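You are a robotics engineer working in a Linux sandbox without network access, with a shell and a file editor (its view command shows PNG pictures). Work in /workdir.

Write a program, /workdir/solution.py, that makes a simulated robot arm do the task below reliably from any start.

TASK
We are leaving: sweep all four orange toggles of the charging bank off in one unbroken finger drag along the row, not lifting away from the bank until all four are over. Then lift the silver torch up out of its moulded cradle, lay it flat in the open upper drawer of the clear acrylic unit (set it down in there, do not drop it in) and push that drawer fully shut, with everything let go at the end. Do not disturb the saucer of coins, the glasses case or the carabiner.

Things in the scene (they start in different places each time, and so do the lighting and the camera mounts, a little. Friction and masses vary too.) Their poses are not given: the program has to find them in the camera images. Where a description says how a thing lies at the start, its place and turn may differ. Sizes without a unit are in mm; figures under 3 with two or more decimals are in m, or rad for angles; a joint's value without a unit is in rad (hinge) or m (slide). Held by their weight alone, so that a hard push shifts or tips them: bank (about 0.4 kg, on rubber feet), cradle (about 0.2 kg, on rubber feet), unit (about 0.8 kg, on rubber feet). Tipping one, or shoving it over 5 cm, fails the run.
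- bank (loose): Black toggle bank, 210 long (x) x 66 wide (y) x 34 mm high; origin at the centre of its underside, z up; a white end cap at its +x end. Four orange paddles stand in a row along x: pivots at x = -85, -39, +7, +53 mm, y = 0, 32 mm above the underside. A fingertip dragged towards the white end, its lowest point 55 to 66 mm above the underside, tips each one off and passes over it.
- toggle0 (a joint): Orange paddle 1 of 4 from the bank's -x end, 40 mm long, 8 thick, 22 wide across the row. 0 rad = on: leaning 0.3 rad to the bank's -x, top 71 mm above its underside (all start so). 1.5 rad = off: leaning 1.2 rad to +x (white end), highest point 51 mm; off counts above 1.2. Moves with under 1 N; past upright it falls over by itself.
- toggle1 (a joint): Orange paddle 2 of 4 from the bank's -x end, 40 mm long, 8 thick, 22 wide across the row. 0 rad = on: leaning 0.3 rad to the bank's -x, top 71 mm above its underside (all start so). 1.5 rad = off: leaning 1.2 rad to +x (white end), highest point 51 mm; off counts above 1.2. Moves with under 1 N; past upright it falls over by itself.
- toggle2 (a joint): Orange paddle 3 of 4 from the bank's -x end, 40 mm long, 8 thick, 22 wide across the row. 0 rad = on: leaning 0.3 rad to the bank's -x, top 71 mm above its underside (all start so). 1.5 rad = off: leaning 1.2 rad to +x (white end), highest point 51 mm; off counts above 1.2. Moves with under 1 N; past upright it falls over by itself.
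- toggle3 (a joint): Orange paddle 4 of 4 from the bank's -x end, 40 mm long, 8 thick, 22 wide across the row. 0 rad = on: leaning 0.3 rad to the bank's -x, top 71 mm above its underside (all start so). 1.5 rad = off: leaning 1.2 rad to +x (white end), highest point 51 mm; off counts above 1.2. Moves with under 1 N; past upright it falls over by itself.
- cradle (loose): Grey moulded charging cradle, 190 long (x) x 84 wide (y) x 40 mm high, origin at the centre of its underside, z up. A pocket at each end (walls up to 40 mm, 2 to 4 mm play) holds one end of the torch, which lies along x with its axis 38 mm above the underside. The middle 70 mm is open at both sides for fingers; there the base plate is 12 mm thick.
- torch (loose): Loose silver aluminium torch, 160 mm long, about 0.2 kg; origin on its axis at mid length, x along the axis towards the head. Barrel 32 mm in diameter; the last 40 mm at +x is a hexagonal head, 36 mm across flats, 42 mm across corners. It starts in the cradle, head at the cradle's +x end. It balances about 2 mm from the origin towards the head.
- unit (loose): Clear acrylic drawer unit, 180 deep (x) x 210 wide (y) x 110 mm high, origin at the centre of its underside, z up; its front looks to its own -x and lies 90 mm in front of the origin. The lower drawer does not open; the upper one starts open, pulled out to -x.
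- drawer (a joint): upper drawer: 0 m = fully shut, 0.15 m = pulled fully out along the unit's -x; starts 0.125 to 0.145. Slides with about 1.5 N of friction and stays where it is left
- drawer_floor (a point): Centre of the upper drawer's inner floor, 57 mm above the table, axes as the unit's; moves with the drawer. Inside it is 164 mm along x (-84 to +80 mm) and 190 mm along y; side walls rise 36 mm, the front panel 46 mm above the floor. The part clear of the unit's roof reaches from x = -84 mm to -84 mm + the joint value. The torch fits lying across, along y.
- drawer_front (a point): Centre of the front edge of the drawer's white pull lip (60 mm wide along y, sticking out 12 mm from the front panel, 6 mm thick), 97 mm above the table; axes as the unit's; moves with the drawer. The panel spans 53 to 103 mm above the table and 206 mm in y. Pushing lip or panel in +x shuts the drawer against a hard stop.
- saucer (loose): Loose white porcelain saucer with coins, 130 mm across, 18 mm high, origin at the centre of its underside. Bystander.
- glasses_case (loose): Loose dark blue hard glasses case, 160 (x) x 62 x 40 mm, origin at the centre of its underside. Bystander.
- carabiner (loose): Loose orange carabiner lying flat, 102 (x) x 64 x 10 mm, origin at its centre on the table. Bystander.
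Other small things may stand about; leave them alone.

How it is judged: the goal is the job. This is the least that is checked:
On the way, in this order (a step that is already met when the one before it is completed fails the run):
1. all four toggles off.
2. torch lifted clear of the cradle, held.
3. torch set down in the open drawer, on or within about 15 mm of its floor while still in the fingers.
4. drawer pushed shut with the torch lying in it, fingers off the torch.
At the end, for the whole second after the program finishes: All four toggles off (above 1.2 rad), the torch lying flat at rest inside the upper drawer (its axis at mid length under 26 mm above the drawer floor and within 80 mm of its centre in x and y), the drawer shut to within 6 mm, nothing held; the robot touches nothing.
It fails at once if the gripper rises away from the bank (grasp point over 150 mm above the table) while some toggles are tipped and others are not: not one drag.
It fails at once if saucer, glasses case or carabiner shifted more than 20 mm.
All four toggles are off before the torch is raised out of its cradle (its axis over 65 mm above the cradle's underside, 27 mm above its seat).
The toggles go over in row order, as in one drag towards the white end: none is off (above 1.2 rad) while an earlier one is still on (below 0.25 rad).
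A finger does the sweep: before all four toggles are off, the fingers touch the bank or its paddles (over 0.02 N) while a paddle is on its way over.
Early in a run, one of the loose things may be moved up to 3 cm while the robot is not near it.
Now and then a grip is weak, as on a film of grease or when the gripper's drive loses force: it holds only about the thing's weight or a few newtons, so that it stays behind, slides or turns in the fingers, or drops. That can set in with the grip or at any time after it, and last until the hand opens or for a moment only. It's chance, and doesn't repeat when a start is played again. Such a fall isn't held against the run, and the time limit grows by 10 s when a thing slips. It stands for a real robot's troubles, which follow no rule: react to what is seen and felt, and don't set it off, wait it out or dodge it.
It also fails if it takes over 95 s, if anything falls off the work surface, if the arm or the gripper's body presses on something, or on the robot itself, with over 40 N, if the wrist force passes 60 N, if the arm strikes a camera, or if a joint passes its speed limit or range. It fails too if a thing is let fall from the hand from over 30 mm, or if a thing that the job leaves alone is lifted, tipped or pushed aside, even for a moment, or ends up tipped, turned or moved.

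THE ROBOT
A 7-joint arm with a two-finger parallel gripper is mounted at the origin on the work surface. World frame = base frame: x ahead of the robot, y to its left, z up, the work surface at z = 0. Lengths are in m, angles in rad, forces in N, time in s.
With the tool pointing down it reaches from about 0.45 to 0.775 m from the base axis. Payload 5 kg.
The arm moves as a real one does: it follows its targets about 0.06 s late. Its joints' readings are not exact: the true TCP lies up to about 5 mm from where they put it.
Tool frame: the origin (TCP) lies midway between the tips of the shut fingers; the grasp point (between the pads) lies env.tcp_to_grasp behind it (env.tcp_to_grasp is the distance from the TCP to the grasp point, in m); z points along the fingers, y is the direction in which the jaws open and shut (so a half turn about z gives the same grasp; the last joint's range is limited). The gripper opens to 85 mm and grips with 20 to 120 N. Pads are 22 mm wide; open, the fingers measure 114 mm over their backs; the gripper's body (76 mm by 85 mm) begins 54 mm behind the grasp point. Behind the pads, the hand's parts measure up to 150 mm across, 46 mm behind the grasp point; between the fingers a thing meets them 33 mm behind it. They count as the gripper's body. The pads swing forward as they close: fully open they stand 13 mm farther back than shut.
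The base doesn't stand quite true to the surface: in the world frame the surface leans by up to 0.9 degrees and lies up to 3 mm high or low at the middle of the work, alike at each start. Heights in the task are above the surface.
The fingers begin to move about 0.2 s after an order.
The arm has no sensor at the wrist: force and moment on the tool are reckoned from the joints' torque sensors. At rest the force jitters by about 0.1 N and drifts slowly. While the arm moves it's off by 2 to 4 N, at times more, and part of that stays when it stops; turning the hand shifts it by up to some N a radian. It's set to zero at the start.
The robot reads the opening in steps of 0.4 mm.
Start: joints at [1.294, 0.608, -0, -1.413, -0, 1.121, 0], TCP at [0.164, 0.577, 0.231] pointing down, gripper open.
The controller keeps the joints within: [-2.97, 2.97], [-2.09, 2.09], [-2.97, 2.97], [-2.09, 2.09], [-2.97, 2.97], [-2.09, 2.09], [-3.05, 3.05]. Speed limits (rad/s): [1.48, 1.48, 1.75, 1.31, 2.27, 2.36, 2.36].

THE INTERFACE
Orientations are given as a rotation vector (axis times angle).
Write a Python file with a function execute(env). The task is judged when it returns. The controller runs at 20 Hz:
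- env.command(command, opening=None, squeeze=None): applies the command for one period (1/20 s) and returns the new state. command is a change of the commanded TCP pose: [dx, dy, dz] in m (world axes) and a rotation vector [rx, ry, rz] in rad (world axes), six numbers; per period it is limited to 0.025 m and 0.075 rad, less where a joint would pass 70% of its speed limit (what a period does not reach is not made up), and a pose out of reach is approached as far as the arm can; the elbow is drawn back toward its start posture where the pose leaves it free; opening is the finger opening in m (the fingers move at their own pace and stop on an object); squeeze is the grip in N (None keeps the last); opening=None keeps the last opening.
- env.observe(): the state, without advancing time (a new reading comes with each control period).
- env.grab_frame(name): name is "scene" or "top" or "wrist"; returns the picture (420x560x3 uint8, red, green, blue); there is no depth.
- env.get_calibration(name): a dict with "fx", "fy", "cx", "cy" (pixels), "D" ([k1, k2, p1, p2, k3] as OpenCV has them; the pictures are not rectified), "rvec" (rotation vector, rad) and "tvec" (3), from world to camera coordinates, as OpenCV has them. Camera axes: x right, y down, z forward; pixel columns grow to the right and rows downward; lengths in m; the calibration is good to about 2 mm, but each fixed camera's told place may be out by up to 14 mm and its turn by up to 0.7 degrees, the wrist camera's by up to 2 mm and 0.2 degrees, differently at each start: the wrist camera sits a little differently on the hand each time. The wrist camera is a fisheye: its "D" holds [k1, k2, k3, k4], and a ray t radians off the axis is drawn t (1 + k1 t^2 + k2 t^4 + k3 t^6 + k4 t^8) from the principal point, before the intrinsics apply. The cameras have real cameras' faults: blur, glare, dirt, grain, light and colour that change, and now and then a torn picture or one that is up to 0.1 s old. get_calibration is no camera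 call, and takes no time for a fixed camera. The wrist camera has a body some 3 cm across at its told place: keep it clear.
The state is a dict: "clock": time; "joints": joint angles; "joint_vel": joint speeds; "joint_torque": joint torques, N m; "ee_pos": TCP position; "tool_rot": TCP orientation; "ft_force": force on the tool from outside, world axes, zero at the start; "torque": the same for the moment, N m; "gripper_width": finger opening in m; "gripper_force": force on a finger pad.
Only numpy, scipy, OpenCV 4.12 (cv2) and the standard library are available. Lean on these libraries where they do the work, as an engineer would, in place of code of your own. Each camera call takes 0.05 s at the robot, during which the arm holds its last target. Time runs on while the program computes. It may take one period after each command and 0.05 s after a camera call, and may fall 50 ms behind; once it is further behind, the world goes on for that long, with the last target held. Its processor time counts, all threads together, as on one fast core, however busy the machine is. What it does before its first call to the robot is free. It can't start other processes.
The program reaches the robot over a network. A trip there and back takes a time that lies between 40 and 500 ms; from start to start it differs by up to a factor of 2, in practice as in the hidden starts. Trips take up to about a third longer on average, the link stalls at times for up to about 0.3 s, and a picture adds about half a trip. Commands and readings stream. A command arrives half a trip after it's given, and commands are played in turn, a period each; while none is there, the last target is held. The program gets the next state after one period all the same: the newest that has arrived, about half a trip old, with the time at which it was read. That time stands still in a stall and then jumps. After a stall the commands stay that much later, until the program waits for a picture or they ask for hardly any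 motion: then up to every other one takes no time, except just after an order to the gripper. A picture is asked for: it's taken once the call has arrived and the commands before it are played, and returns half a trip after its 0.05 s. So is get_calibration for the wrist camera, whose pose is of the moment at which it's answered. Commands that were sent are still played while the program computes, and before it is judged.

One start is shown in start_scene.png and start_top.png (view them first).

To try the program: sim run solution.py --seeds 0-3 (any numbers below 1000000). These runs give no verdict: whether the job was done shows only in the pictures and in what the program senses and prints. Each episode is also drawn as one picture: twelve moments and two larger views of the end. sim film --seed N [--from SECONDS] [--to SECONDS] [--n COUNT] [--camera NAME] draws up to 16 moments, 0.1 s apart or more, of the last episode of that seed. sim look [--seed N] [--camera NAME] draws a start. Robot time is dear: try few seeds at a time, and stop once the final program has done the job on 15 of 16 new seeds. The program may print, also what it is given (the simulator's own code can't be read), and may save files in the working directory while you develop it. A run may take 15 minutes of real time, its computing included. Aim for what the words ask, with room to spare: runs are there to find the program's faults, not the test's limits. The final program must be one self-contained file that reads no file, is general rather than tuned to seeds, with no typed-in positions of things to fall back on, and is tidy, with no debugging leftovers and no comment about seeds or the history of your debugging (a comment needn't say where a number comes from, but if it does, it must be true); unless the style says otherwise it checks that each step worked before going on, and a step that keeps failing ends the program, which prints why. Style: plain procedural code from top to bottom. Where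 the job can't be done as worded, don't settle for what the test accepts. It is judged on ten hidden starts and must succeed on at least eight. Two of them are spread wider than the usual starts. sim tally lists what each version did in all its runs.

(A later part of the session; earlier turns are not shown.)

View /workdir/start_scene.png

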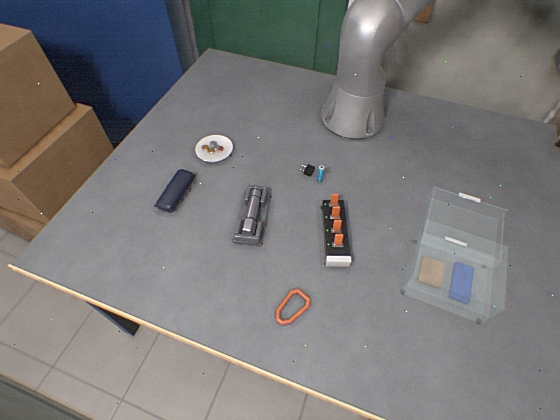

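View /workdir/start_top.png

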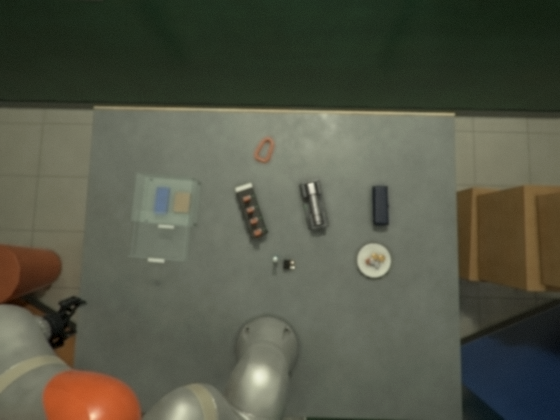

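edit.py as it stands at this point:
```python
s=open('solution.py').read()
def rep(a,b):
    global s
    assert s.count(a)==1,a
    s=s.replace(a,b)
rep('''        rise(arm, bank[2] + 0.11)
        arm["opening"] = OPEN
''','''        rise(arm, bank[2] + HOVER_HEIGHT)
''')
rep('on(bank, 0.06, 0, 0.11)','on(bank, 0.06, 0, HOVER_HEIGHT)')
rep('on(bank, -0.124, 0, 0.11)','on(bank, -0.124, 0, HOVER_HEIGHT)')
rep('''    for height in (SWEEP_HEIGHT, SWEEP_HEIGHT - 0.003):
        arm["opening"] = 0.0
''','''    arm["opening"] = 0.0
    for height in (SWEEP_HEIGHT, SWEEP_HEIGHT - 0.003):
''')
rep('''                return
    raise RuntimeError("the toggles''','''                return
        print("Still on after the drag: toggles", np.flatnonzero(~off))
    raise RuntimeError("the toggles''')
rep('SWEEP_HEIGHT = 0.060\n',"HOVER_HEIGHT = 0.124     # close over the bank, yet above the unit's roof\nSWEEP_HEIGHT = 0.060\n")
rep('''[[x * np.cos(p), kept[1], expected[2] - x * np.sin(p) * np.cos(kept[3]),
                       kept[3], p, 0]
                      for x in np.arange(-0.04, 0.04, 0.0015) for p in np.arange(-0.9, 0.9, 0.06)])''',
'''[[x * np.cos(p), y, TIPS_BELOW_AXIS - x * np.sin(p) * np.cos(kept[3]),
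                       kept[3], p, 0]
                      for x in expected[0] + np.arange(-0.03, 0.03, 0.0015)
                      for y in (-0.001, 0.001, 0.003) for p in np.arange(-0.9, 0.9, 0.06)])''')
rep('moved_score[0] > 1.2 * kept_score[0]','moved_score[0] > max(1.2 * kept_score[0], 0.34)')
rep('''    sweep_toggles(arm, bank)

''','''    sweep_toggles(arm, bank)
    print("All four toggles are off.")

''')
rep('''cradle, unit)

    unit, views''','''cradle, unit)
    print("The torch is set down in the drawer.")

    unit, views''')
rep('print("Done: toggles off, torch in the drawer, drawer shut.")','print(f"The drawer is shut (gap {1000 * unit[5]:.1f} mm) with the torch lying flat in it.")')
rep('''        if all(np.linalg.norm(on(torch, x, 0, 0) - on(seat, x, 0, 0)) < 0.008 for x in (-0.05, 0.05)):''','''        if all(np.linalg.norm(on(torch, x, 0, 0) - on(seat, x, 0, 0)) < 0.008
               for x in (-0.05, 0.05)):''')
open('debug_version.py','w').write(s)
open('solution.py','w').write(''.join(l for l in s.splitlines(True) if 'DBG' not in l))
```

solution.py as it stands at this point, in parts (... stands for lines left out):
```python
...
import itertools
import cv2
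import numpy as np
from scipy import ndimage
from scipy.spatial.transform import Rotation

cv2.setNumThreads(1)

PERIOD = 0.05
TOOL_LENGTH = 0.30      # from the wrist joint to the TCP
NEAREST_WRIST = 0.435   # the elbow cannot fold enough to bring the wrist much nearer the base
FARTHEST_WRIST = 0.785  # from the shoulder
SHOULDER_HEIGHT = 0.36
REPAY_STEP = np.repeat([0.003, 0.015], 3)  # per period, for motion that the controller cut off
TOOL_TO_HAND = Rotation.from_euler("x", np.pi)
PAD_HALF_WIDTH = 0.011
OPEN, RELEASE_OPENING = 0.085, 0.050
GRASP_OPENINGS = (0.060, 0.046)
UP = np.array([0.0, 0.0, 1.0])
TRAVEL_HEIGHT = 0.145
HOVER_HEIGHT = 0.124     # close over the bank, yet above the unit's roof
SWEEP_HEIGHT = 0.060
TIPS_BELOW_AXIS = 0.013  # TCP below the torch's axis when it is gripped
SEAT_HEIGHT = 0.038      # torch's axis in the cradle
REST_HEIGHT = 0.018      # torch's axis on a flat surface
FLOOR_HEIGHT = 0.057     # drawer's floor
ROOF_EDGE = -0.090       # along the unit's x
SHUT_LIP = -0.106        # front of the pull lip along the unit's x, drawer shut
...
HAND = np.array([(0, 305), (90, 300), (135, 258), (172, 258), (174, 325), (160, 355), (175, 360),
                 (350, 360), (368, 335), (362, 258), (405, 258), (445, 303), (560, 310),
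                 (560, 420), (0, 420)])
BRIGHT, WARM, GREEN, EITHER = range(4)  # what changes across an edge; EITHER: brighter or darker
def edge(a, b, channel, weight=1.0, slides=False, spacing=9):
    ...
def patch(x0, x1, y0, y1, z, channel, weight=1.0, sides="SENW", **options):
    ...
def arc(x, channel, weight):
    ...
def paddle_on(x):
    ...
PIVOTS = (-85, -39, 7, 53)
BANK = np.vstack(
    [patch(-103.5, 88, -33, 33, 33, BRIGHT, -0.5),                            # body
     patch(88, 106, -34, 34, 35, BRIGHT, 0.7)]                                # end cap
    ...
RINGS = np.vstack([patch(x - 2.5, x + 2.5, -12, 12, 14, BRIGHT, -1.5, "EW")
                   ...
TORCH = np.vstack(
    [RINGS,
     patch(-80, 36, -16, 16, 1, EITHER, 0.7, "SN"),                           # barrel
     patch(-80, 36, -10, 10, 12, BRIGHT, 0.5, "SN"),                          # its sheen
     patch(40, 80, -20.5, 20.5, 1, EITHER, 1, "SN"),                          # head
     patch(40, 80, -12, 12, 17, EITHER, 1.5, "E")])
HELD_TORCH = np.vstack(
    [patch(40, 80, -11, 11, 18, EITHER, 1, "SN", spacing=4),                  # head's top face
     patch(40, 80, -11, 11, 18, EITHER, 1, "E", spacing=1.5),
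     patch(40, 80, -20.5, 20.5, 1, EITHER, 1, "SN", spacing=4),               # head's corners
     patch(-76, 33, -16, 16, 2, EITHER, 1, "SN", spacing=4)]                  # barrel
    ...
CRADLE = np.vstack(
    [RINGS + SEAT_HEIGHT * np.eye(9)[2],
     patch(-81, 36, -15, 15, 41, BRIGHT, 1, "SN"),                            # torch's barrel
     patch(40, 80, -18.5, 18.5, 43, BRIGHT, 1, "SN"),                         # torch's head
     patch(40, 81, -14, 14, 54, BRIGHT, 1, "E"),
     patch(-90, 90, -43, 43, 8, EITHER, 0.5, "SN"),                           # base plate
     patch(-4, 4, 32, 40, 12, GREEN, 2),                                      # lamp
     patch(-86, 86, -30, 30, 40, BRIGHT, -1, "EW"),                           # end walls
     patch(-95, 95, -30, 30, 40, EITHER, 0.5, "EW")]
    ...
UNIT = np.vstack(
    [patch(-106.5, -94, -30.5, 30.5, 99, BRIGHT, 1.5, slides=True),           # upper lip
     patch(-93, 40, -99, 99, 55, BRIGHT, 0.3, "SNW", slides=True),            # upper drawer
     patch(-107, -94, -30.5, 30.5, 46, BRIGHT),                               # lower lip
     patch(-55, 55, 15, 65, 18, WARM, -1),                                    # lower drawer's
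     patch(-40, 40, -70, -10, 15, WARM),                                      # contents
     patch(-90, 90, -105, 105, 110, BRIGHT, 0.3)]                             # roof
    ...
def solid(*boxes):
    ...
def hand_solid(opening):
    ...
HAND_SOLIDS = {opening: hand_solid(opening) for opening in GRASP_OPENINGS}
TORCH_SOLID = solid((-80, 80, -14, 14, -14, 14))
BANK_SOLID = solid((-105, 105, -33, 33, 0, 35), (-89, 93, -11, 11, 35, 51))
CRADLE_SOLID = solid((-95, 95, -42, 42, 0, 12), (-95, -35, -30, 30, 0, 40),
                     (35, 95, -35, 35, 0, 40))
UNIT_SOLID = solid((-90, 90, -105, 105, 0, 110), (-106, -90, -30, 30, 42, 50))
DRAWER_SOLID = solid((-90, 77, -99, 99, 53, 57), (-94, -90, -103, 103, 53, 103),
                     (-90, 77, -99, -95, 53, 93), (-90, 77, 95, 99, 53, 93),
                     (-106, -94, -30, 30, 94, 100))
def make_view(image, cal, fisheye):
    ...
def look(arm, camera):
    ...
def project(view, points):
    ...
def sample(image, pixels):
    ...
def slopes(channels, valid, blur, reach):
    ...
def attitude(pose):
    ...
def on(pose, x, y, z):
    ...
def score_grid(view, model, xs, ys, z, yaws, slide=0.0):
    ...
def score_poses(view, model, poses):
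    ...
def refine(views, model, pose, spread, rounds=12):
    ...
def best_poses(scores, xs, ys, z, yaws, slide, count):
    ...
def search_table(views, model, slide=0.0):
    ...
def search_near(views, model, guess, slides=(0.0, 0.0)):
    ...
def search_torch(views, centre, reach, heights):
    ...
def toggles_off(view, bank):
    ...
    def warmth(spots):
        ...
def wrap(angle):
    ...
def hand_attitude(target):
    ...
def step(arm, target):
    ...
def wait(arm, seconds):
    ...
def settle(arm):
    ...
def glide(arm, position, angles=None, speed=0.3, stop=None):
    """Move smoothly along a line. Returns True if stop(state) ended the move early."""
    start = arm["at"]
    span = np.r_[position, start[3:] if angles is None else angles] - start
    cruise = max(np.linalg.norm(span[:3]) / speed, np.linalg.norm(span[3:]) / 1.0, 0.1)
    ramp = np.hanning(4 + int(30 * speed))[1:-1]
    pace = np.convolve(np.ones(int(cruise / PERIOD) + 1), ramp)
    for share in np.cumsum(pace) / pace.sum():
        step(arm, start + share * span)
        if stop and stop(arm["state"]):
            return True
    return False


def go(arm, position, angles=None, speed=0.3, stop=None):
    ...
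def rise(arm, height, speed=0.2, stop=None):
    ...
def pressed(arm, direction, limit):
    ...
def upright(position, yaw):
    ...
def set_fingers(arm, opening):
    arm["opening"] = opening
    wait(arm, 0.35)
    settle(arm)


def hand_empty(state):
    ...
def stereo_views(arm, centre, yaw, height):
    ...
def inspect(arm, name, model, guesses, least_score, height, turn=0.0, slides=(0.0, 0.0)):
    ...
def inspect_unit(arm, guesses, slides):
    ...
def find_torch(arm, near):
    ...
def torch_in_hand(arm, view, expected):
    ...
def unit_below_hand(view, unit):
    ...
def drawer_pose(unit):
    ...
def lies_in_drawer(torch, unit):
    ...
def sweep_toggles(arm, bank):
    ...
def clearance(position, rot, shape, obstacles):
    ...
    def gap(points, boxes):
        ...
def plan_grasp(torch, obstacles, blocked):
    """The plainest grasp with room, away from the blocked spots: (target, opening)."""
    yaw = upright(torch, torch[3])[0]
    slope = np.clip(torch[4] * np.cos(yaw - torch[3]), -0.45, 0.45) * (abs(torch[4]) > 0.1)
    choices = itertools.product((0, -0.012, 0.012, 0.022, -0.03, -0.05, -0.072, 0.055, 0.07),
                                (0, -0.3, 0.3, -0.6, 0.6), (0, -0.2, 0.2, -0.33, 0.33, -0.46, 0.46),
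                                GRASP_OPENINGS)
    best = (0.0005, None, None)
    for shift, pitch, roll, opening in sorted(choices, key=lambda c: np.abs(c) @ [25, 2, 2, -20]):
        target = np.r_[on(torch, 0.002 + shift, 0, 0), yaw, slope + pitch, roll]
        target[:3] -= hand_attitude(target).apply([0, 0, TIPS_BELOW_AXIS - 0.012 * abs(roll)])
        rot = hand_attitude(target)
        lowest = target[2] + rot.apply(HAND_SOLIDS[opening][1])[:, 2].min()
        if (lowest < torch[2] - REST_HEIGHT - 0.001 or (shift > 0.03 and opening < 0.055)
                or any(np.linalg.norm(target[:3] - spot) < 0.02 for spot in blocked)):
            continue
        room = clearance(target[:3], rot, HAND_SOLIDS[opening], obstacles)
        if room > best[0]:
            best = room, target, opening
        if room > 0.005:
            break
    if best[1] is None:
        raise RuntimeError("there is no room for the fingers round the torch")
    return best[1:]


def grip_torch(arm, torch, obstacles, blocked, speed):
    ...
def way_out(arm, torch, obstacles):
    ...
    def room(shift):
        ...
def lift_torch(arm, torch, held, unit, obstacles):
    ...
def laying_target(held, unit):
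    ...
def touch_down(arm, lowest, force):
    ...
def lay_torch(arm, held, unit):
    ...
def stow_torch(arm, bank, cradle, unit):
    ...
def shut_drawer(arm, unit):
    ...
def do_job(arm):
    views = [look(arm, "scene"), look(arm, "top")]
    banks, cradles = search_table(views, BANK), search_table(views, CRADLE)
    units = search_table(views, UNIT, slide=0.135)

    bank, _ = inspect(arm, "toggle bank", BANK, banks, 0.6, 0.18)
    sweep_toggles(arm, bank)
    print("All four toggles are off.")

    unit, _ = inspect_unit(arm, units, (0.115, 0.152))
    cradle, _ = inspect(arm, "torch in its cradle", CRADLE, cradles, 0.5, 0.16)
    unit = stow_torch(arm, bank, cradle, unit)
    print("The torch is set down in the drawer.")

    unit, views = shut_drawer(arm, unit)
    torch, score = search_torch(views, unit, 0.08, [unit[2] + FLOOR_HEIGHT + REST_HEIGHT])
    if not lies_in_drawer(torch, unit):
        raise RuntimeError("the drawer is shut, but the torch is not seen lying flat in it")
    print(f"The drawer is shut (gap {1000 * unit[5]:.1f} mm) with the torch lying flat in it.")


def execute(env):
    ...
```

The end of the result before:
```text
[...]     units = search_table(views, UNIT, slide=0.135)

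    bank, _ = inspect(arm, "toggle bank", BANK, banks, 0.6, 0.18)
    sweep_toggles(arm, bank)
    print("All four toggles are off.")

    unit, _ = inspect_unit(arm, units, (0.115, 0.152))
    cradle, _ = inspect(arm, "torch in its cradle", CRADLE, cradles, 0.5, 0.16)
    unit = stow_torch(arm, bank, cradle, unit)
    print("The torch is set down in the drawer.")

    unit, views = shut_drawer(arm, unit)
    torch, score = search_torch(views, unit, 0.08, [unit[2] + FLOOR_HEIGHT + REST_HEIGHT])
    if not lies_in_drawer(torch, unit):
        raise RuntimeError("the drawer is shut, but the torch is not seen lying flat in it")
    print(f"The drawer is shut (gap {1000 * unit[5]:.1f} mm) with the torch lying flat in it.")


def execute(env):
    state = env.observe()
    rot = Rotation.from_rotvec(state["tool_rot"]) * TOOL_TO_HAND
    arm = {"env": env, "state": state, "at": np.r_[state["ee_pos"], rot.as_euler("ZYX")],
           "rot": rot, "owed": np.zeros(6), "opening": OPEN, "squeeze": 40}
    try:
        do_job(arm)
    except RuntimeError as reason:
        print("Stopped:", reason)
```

```bash
cd /workdir; cat > edit.py <<'E'
for f in ('solution.py','debug_version.py'):
    s=open(f).read()
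    def rep(a,b):
        global s
        assert s.count(a)==1,a
        s=s.replace(a,b)
    rep('''    arm["opening"] = opening
    wait(arm, 0.35)
    settle(arm)
''','''    """Order an opening, then wait for the fingers to start moving and to stop again."""
    arm["opening"] = opening
    width = arm["state"]["gripper_width"]
    for _ in range(30):
        wait(arm, PERIOD)
        if abs(arm["state"]["gripper_width"] - width) > 0.003:
            break
    settle(arm)
''')
    rep('    if not lies_in_drawer(torch, unit):\n        raise','    if score < 0.5 or not lies_in_drawer(torch, unit):\n        raise')
    rep('span[3:]) / 1.0,','span[3:]) / TURN_RATE,')
    rep('PERIOD = 0.05\n','PERIOD = 0.05\nTURN_RATE = 1.0         # of the hand, rad/s\n')
    rep('''    choices = itertools.product((0, -0.012''','''    # Shift along the torch, pitch, roll and opening; tried in order of how far they stray.
    choices = itertools.product((0, -0.012''')
    open(f,'w').write(s)
E
python3 edit.py; sim run solution.py --seeds 100-103 | grep -v printed; sim run solution.py --seeds 104-107 | grep -v printed
```

```text
seed 100: ran (59.6 s, 3.65 s of it while the program computed)
  peaks (forces smoothed over 0.04 s; joint_speed as a share of its limit): {'wrist_N': 8.09, 'joint_speed': 0.7}
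    All four toggles are off.
    The torch is set down in the drawer.
    The drawer is shut (gap 1.1 mm) with the torch lying flat in it.
seed 101: ran (61.48 s, 3.98 s of it while the program computed)
  peaks (forces smoothed over 0.04 s; joint_speed as a share of its limit): {'wrist_N': 9.36, 'joint_speed': 0.57}
    All four toggles are off.
    The torch is set down in the drawer.
    The drawer is shut (gap 0.4 mm) with the torch lying flat in it.
seed 102: ran (57.99 s, 3.78 s of it while the program computed)
  peaks (forces smoothed over 0.04 s; joint_speed as a share of its limit): {'wrist_N': 10.21, 'joint_speed': 0.59}
    All four toggles are off.
    The torch is set down in the drawer.
    The drawer is shut (gap 0.2 mm) with the torch lying flat in it.
seed 103: ran (59.5 s, 4.26 s of it while the program computed)
  peaks (forces smoothed over 0.04 s; joint_speed as a share of its limit): {'wrist_N': 9.88, 'joint_speed': 0.59}
    All four toggles are off.
    The torch is set down in the drawer.
    The drawer is shut (gap 0.1 mm) with the torch lying flat in it.
seed 100 drawn, picture: /workdir/pics/film_33_100.png
seed 101 drawn, picture: /workdir/pics/film_33_101.png
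seed 102 drawn, picture: /workdir/pics/film_33_102.png
seed 103 drawn, picture: /workdir/pics/film_33_103.png
4 run
seed 104: ran (55.35 s, 3.98 s of it while the program computed)
  peaks (forces smoothed over 0.04 s; joint_speed as a share of its limit): {'wrist_N': 10.03, 'joint_speed': 0.7}
    All four toggles are off.
    The torch is set down in the drawer.
    The drawer is shut (gap 1.0 mm) with the torch lying flat in it.
seed 105: ran (60.11 s, 3.32 s of it while the program computed)
  peaks (forces smoothed over 0.04 s; joint_speed as a share of its limit): {'wrist_N': 8.69, 'joint_speed': 0.7}
    All four toggles are off.
    The torch is set down in the drawer.
    The drawer is shut (gap -0.1 mm) with the torch lying flat in it.
seed 106: ran (62.48 s, 4.47 s of it while the program computed)
  peaks (forces smoothed over 0.04 s; joint_speed as a share of its limit): {'wrist_N': 8.58, 'joint_speed': 0.7}
    All four toggles are off.
    The torch is set down in the drawer.
    The drawer is shut (gap 0.2 mm) with the torch lying flat in it.
seed 107: ran (57.84 s, 4.5 s of it while the program computed)
  peaks (forces smoothed over 0.04 s; joint_speed as a share of its limit): {'wrist_N': 8.72, 'joint_speed': 0.68}
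    All four toggles are off.
    The torch is set down in the drawer.
    The drawer is shut (gap 0.6 mm) with the torch lying flat in it.
seed 104 drawn, picture: /workdir/pics/film_37_104.png
seed 105 drawn, picture: /workdir/pics/film_37_105.png
seed 106 drawn, picture: /workdir/pics/film_37_106.png
seed 107 drawn, picture: /workdir/pics/film_37_107.png
4 run
```

```bash
cd /workdir; cat > ends.py <<'E'
import cv2,glob,sys,numpy as np
I=[]
for s in range(int(sys.argv[1]),int(sys.argv[2])+1):
    im=cv2.imread(glob.glob(f'pics/film_*_{s}.png')[0])
    I.append(cv2.resize(np.hstack([np.vstack([im[:225,:300],im[450:675,900:]]),im[675:]]),None,fx=.66,fy=.66,interpolation=cv2.INTER_AREA))
cv2.imwrite('m0.png',np.vstack([np.hstack(I[i:i+2]) for i in range(0,len(I),2)]))
E
python3 ends.py 100 107; sim film --seed 102 --from 8.5 --to 13 --n 12 --camera wrist
```

View /workdir/m0.png

```text
picture: /workdir/pics/part_1_102.png
```

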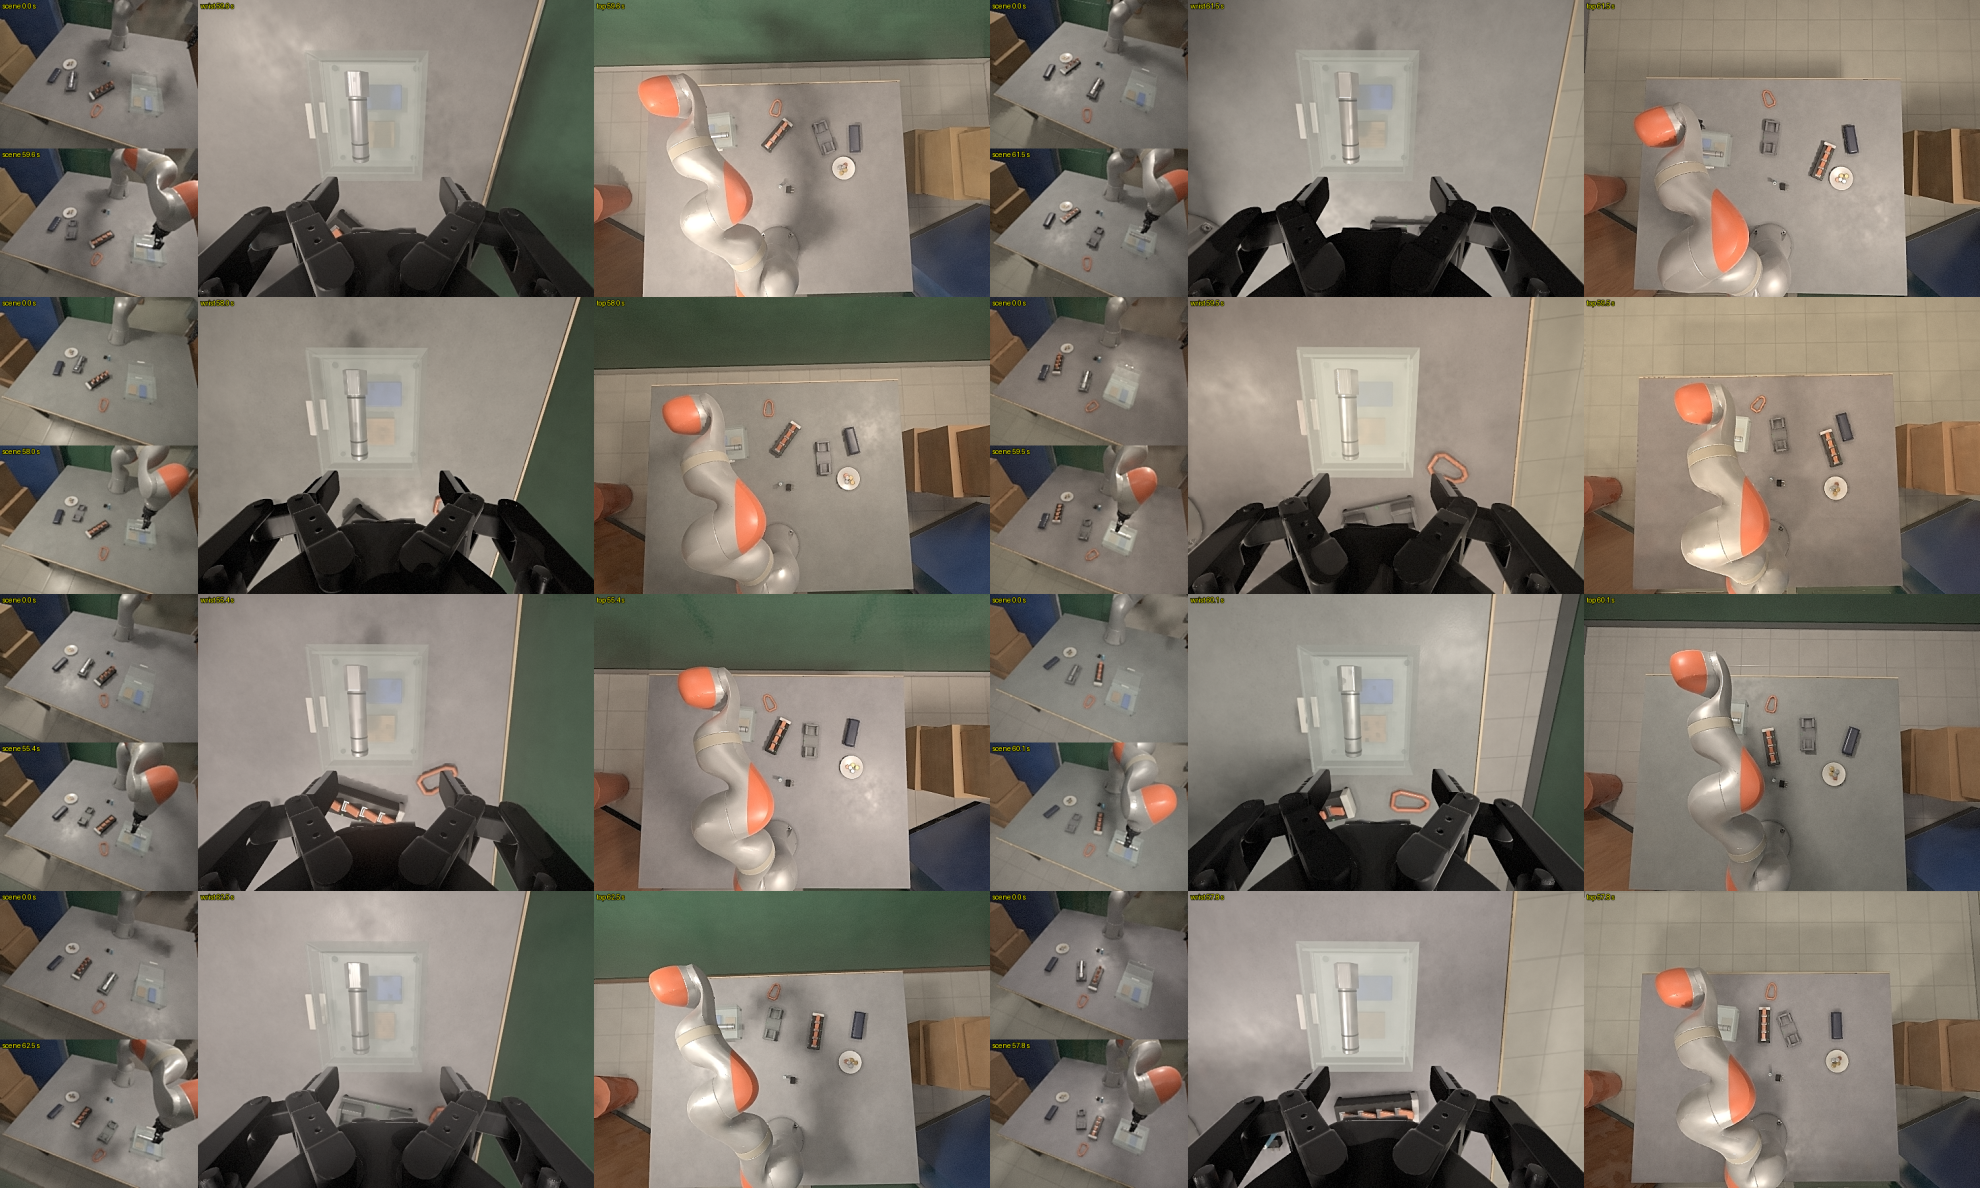

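View /workdir/pics/part_1_102.png

```bash
cd /workdir; sim run solution.py --seeds 108-111 | grep -v 'printed\|drawn'; sim run solution.py --seeds 112-115 | grep -v 'printed\|drawn'; python3 ends.py 108 115
```

View /workdir/m0.png

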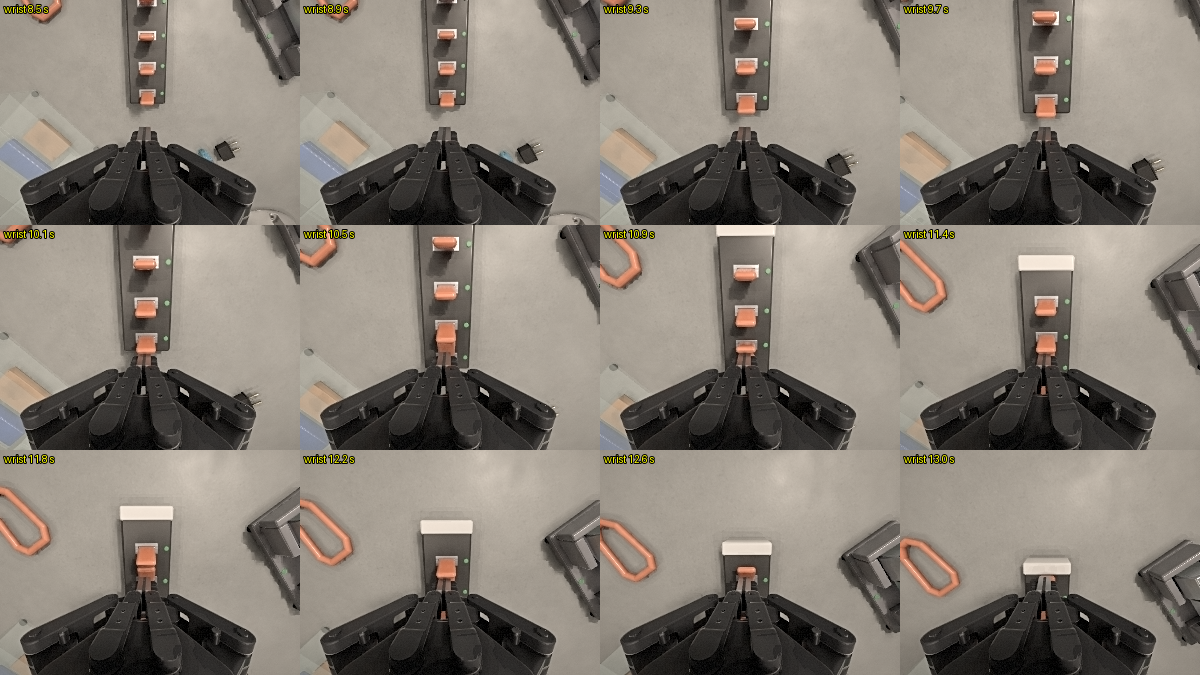

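```text
seed 108: ran (56.49 s, 3.61 s of it while the program computed)
  peaks (forces smoothed over 0.04 s; joint_speed as a share of its limit): {'wrist_N': 10.41, 'joint_speed': 0.57}
    All four toggles are off.
    The torch is set down in the drawer.
    The drawer is shut (gap -0.4 mm) with the torch lying flat in it.
seed 109: ran (61.34 s, 3.67 s of it while the program computed)
  peaks (forces smoothed over 0.04 s; joint_speed as a share of its limit): {'wrist_N': 12.21, 'joint_speed': 0.58}
    All four toggles are off.
    The torch is set down in the drawer.
    The drawer is shut (gap 1.2 mm) with the torch lying flat in it.
seed 110: ran (59.03 s, 4.36 s of it while the program computed)
  peaks (forces smoothed over 0.04 s; joint_speed as a share of its limit): {'wrist_N': 10.01, 'joint_speed': 0.66}
    All four toggles are off.
    The torch is set down in the drawer.
    The drawer is shut (gap -0.1 mm) with the torch lying flat in it.
seed 111: ran (59.47 s, 4.04 s of it while the program computed)
  peaks (forces smoothed over 0.04 s; joint_speed as a share of its limit): {'wrist_N': 9.07, 'joint_speed': 0.53}
    All four toggles are off.
    The torch is set down in the drawer.
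    The drawer is shut (gap 0.7 mm) with the torch lying flat in it.
4 run
seed 112: ran (60.47 s, 3.85 s of it while the program computed)
  peaks (forces smoothed over 0.04 s; joint_speed as a share of its limit): {'wrist_N': 8.12, 'joint_speed': 0.7}
    All four toggles are off.
    The torch is set down in the drawer.
    The drawer is shut (gap -0.8 mm) with the torch lying flat in it.
seed 113: ran (61.47 s, 3.96 s of it while the program computed)
  peaks (forces smoothed over 0.04 s; joint_speed as a share of its limit): {'wrist_N': 10.62, 'joint_speed': 0.7}
    All four toggles are off.
    The torch is set down in the drawer.
    The drawer is shut (gap 0.5 mm) with the torch lying flat in it.
seed 114: ran (74.38 s, 5.93 s of it while the program computed)
  peaks (forces smoothed over 0.04 s; joint_speed as a share of its limit): {'wrist_N': 9.31, 'joint_speed': 0.7}
    All four toggles are off.
    The torch is not set down in the drawer: looking for it.
    The torch is set down in the drawer.
    The drawer is shut (gap -0.2 mm) with the torch lying flat in it.
seed 115: ran (59.53 s, 3.9 s of it while the program computed)
  peaks (forces smoothed over 0.04 s; joint_speed as a share of its limit): {'wrist_N': 12.55, 'joint_speed': 0.69}
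    All four toggles are off.
    The torch is set down in the drawer.
    The drawer is shut (gap -0.6 mm) with the torch lying flat in it.
4 run
```

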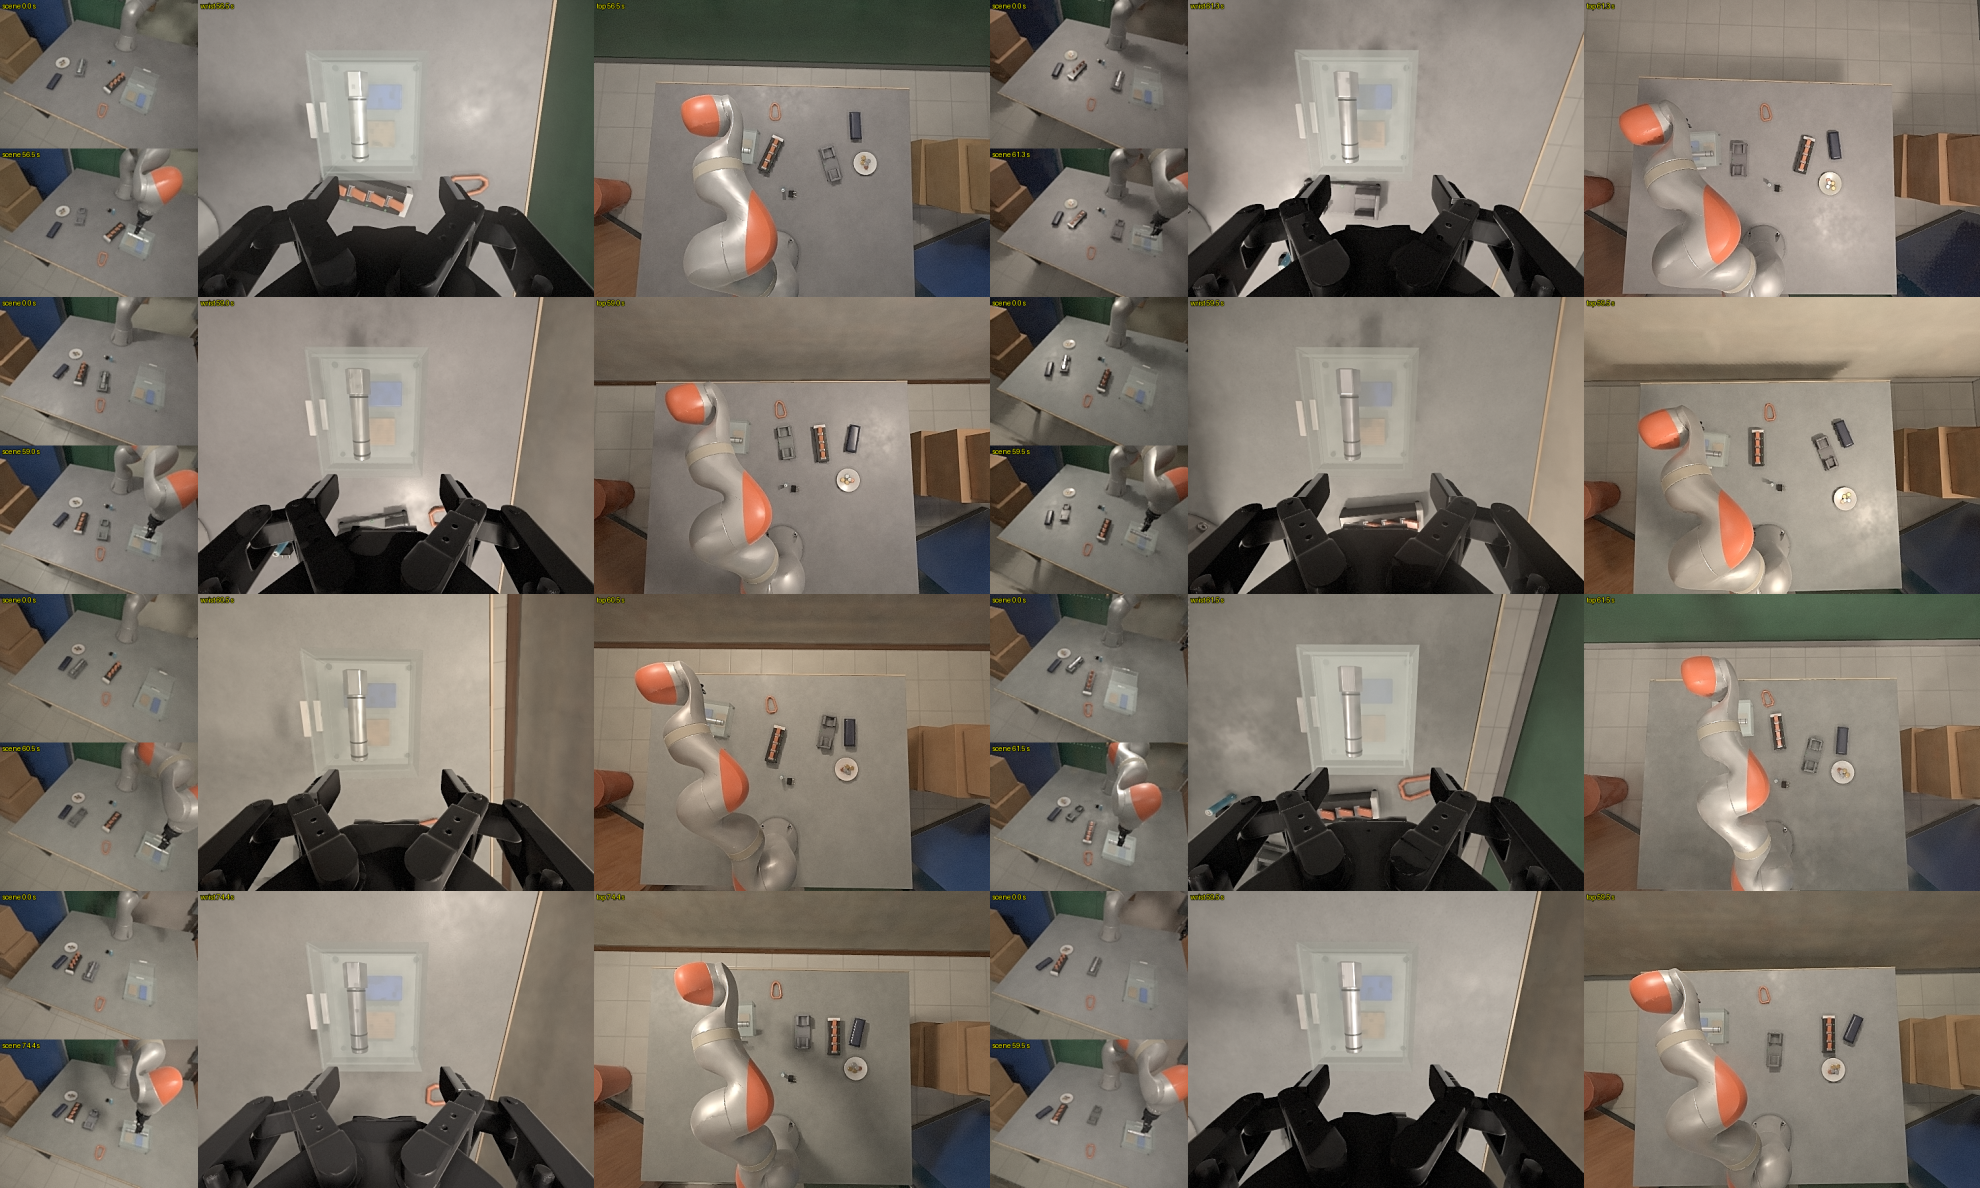

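```bash
cd /workdir; p=$(sim film --seed 114 --from 25.5 --to 46 --n 16 --camera wrist | awk '{print $2}'); cp $p m1.png; sim tally; grep -nE 'DBG|seed|pickle|open\(' solution.py; wc -l solution.py
```

View /workdir/m1.png

```text
version 1, probe.py: 2 runs, on seeds 0-1; peak wrist force 5 N, highest fall 0 mm, largest shift of a thing to be left alone 0 mm
version 2, probe.py: 6 runs, on seeds 8-9,12,16,18,23; peak wrist force 9 N, highest fall 0 mm, largest shift of a thing to be left alone 0 mm
version 3, dev.py: 3 runs, on seeds 0-2; peak wrist force 10 N, highest fall 0 mm, largest shift of a thing to be left alone 0 mm
version 4, dev.py: 6 runs, on seeds 3-8; peak wrist force 13 N, highest fall 0 mm, largest shift of a thing to be left alone 0 mm
version 5, dev.py: 4 runs, on seeds 9-12; peak wrist force 11 N, highest fall 0 mm, largest shift of a thing to be left alone 0 mm
version 6, dev.py: 2 runs, on seeds 13-14; peak wrist force 51 N, highest fall 85 mm, largest shift of a thing to be left alone 0 mm
version 7, dev.py: 1 runs, on seeds 14; peak wrist force 10 N, highest fall 29 mm, largest shift of a thing to be left alone 0 mm
version 8, dev.py: 1 runs, on seeds 15; peak wrist force 11 N, highest fall 10 mm, largest shift of a thing to be left alone 0 mm
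version 9, dev.py: 1 runs, on seeds 17; peak wrist force 9 N, highest fall 0 mm, largest shift of a thing to be left alone 0 mm
version 10, dev.py: 1 runs, on seeds 19; peak wrist force 8 N, highest fall 0 mm, largest shift of a thing to be left alone 0 mm
version 11, dev.py: 2 runs, on seeds 17,21; peak wrist force 21 N, highest fall 72 mm, largest shift of a thing to be left alone 0 mm
version 12, solution.py as it stands: 16 runs, on seeds 100-115; peak wrist force 13 N, highest fall 0 mm, largest shift of a thing to be left alone 0 mm
804 solution.py
```

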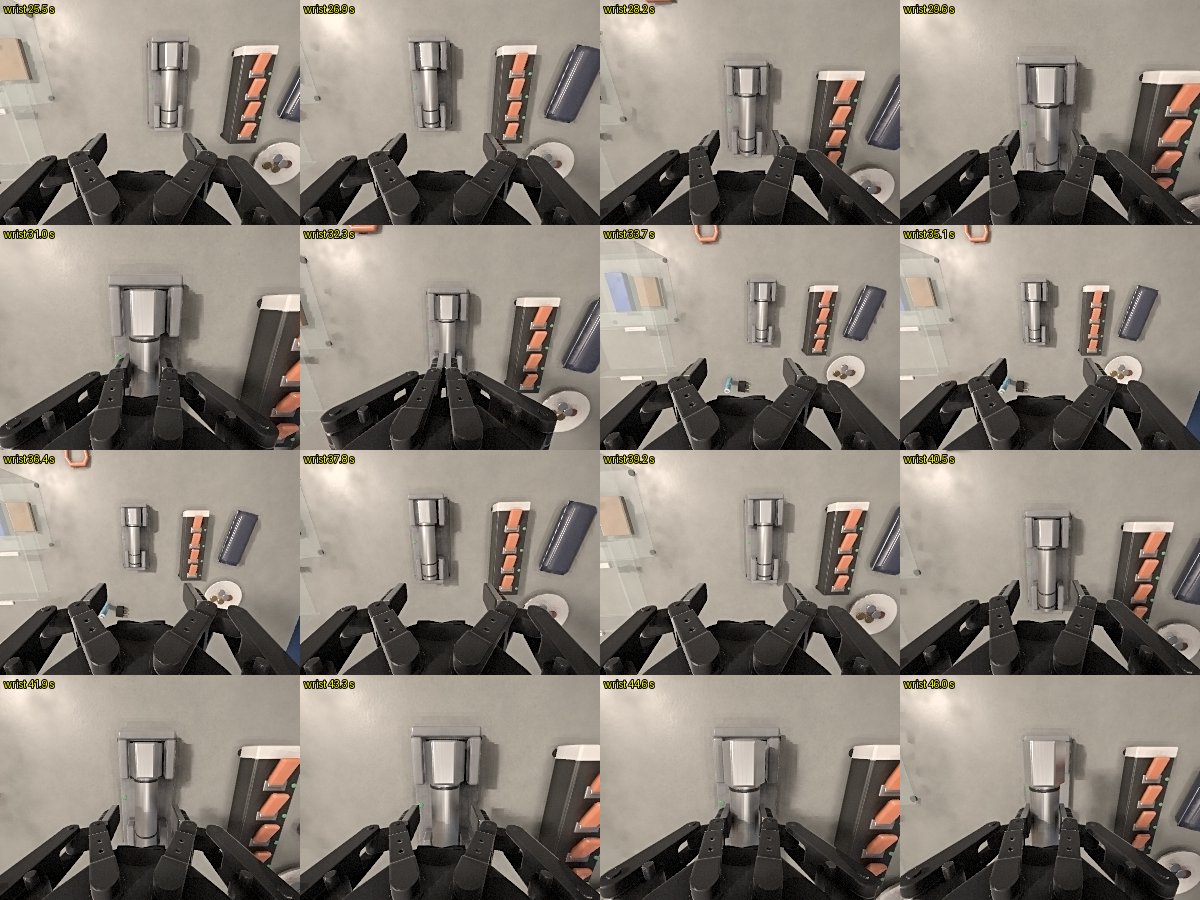

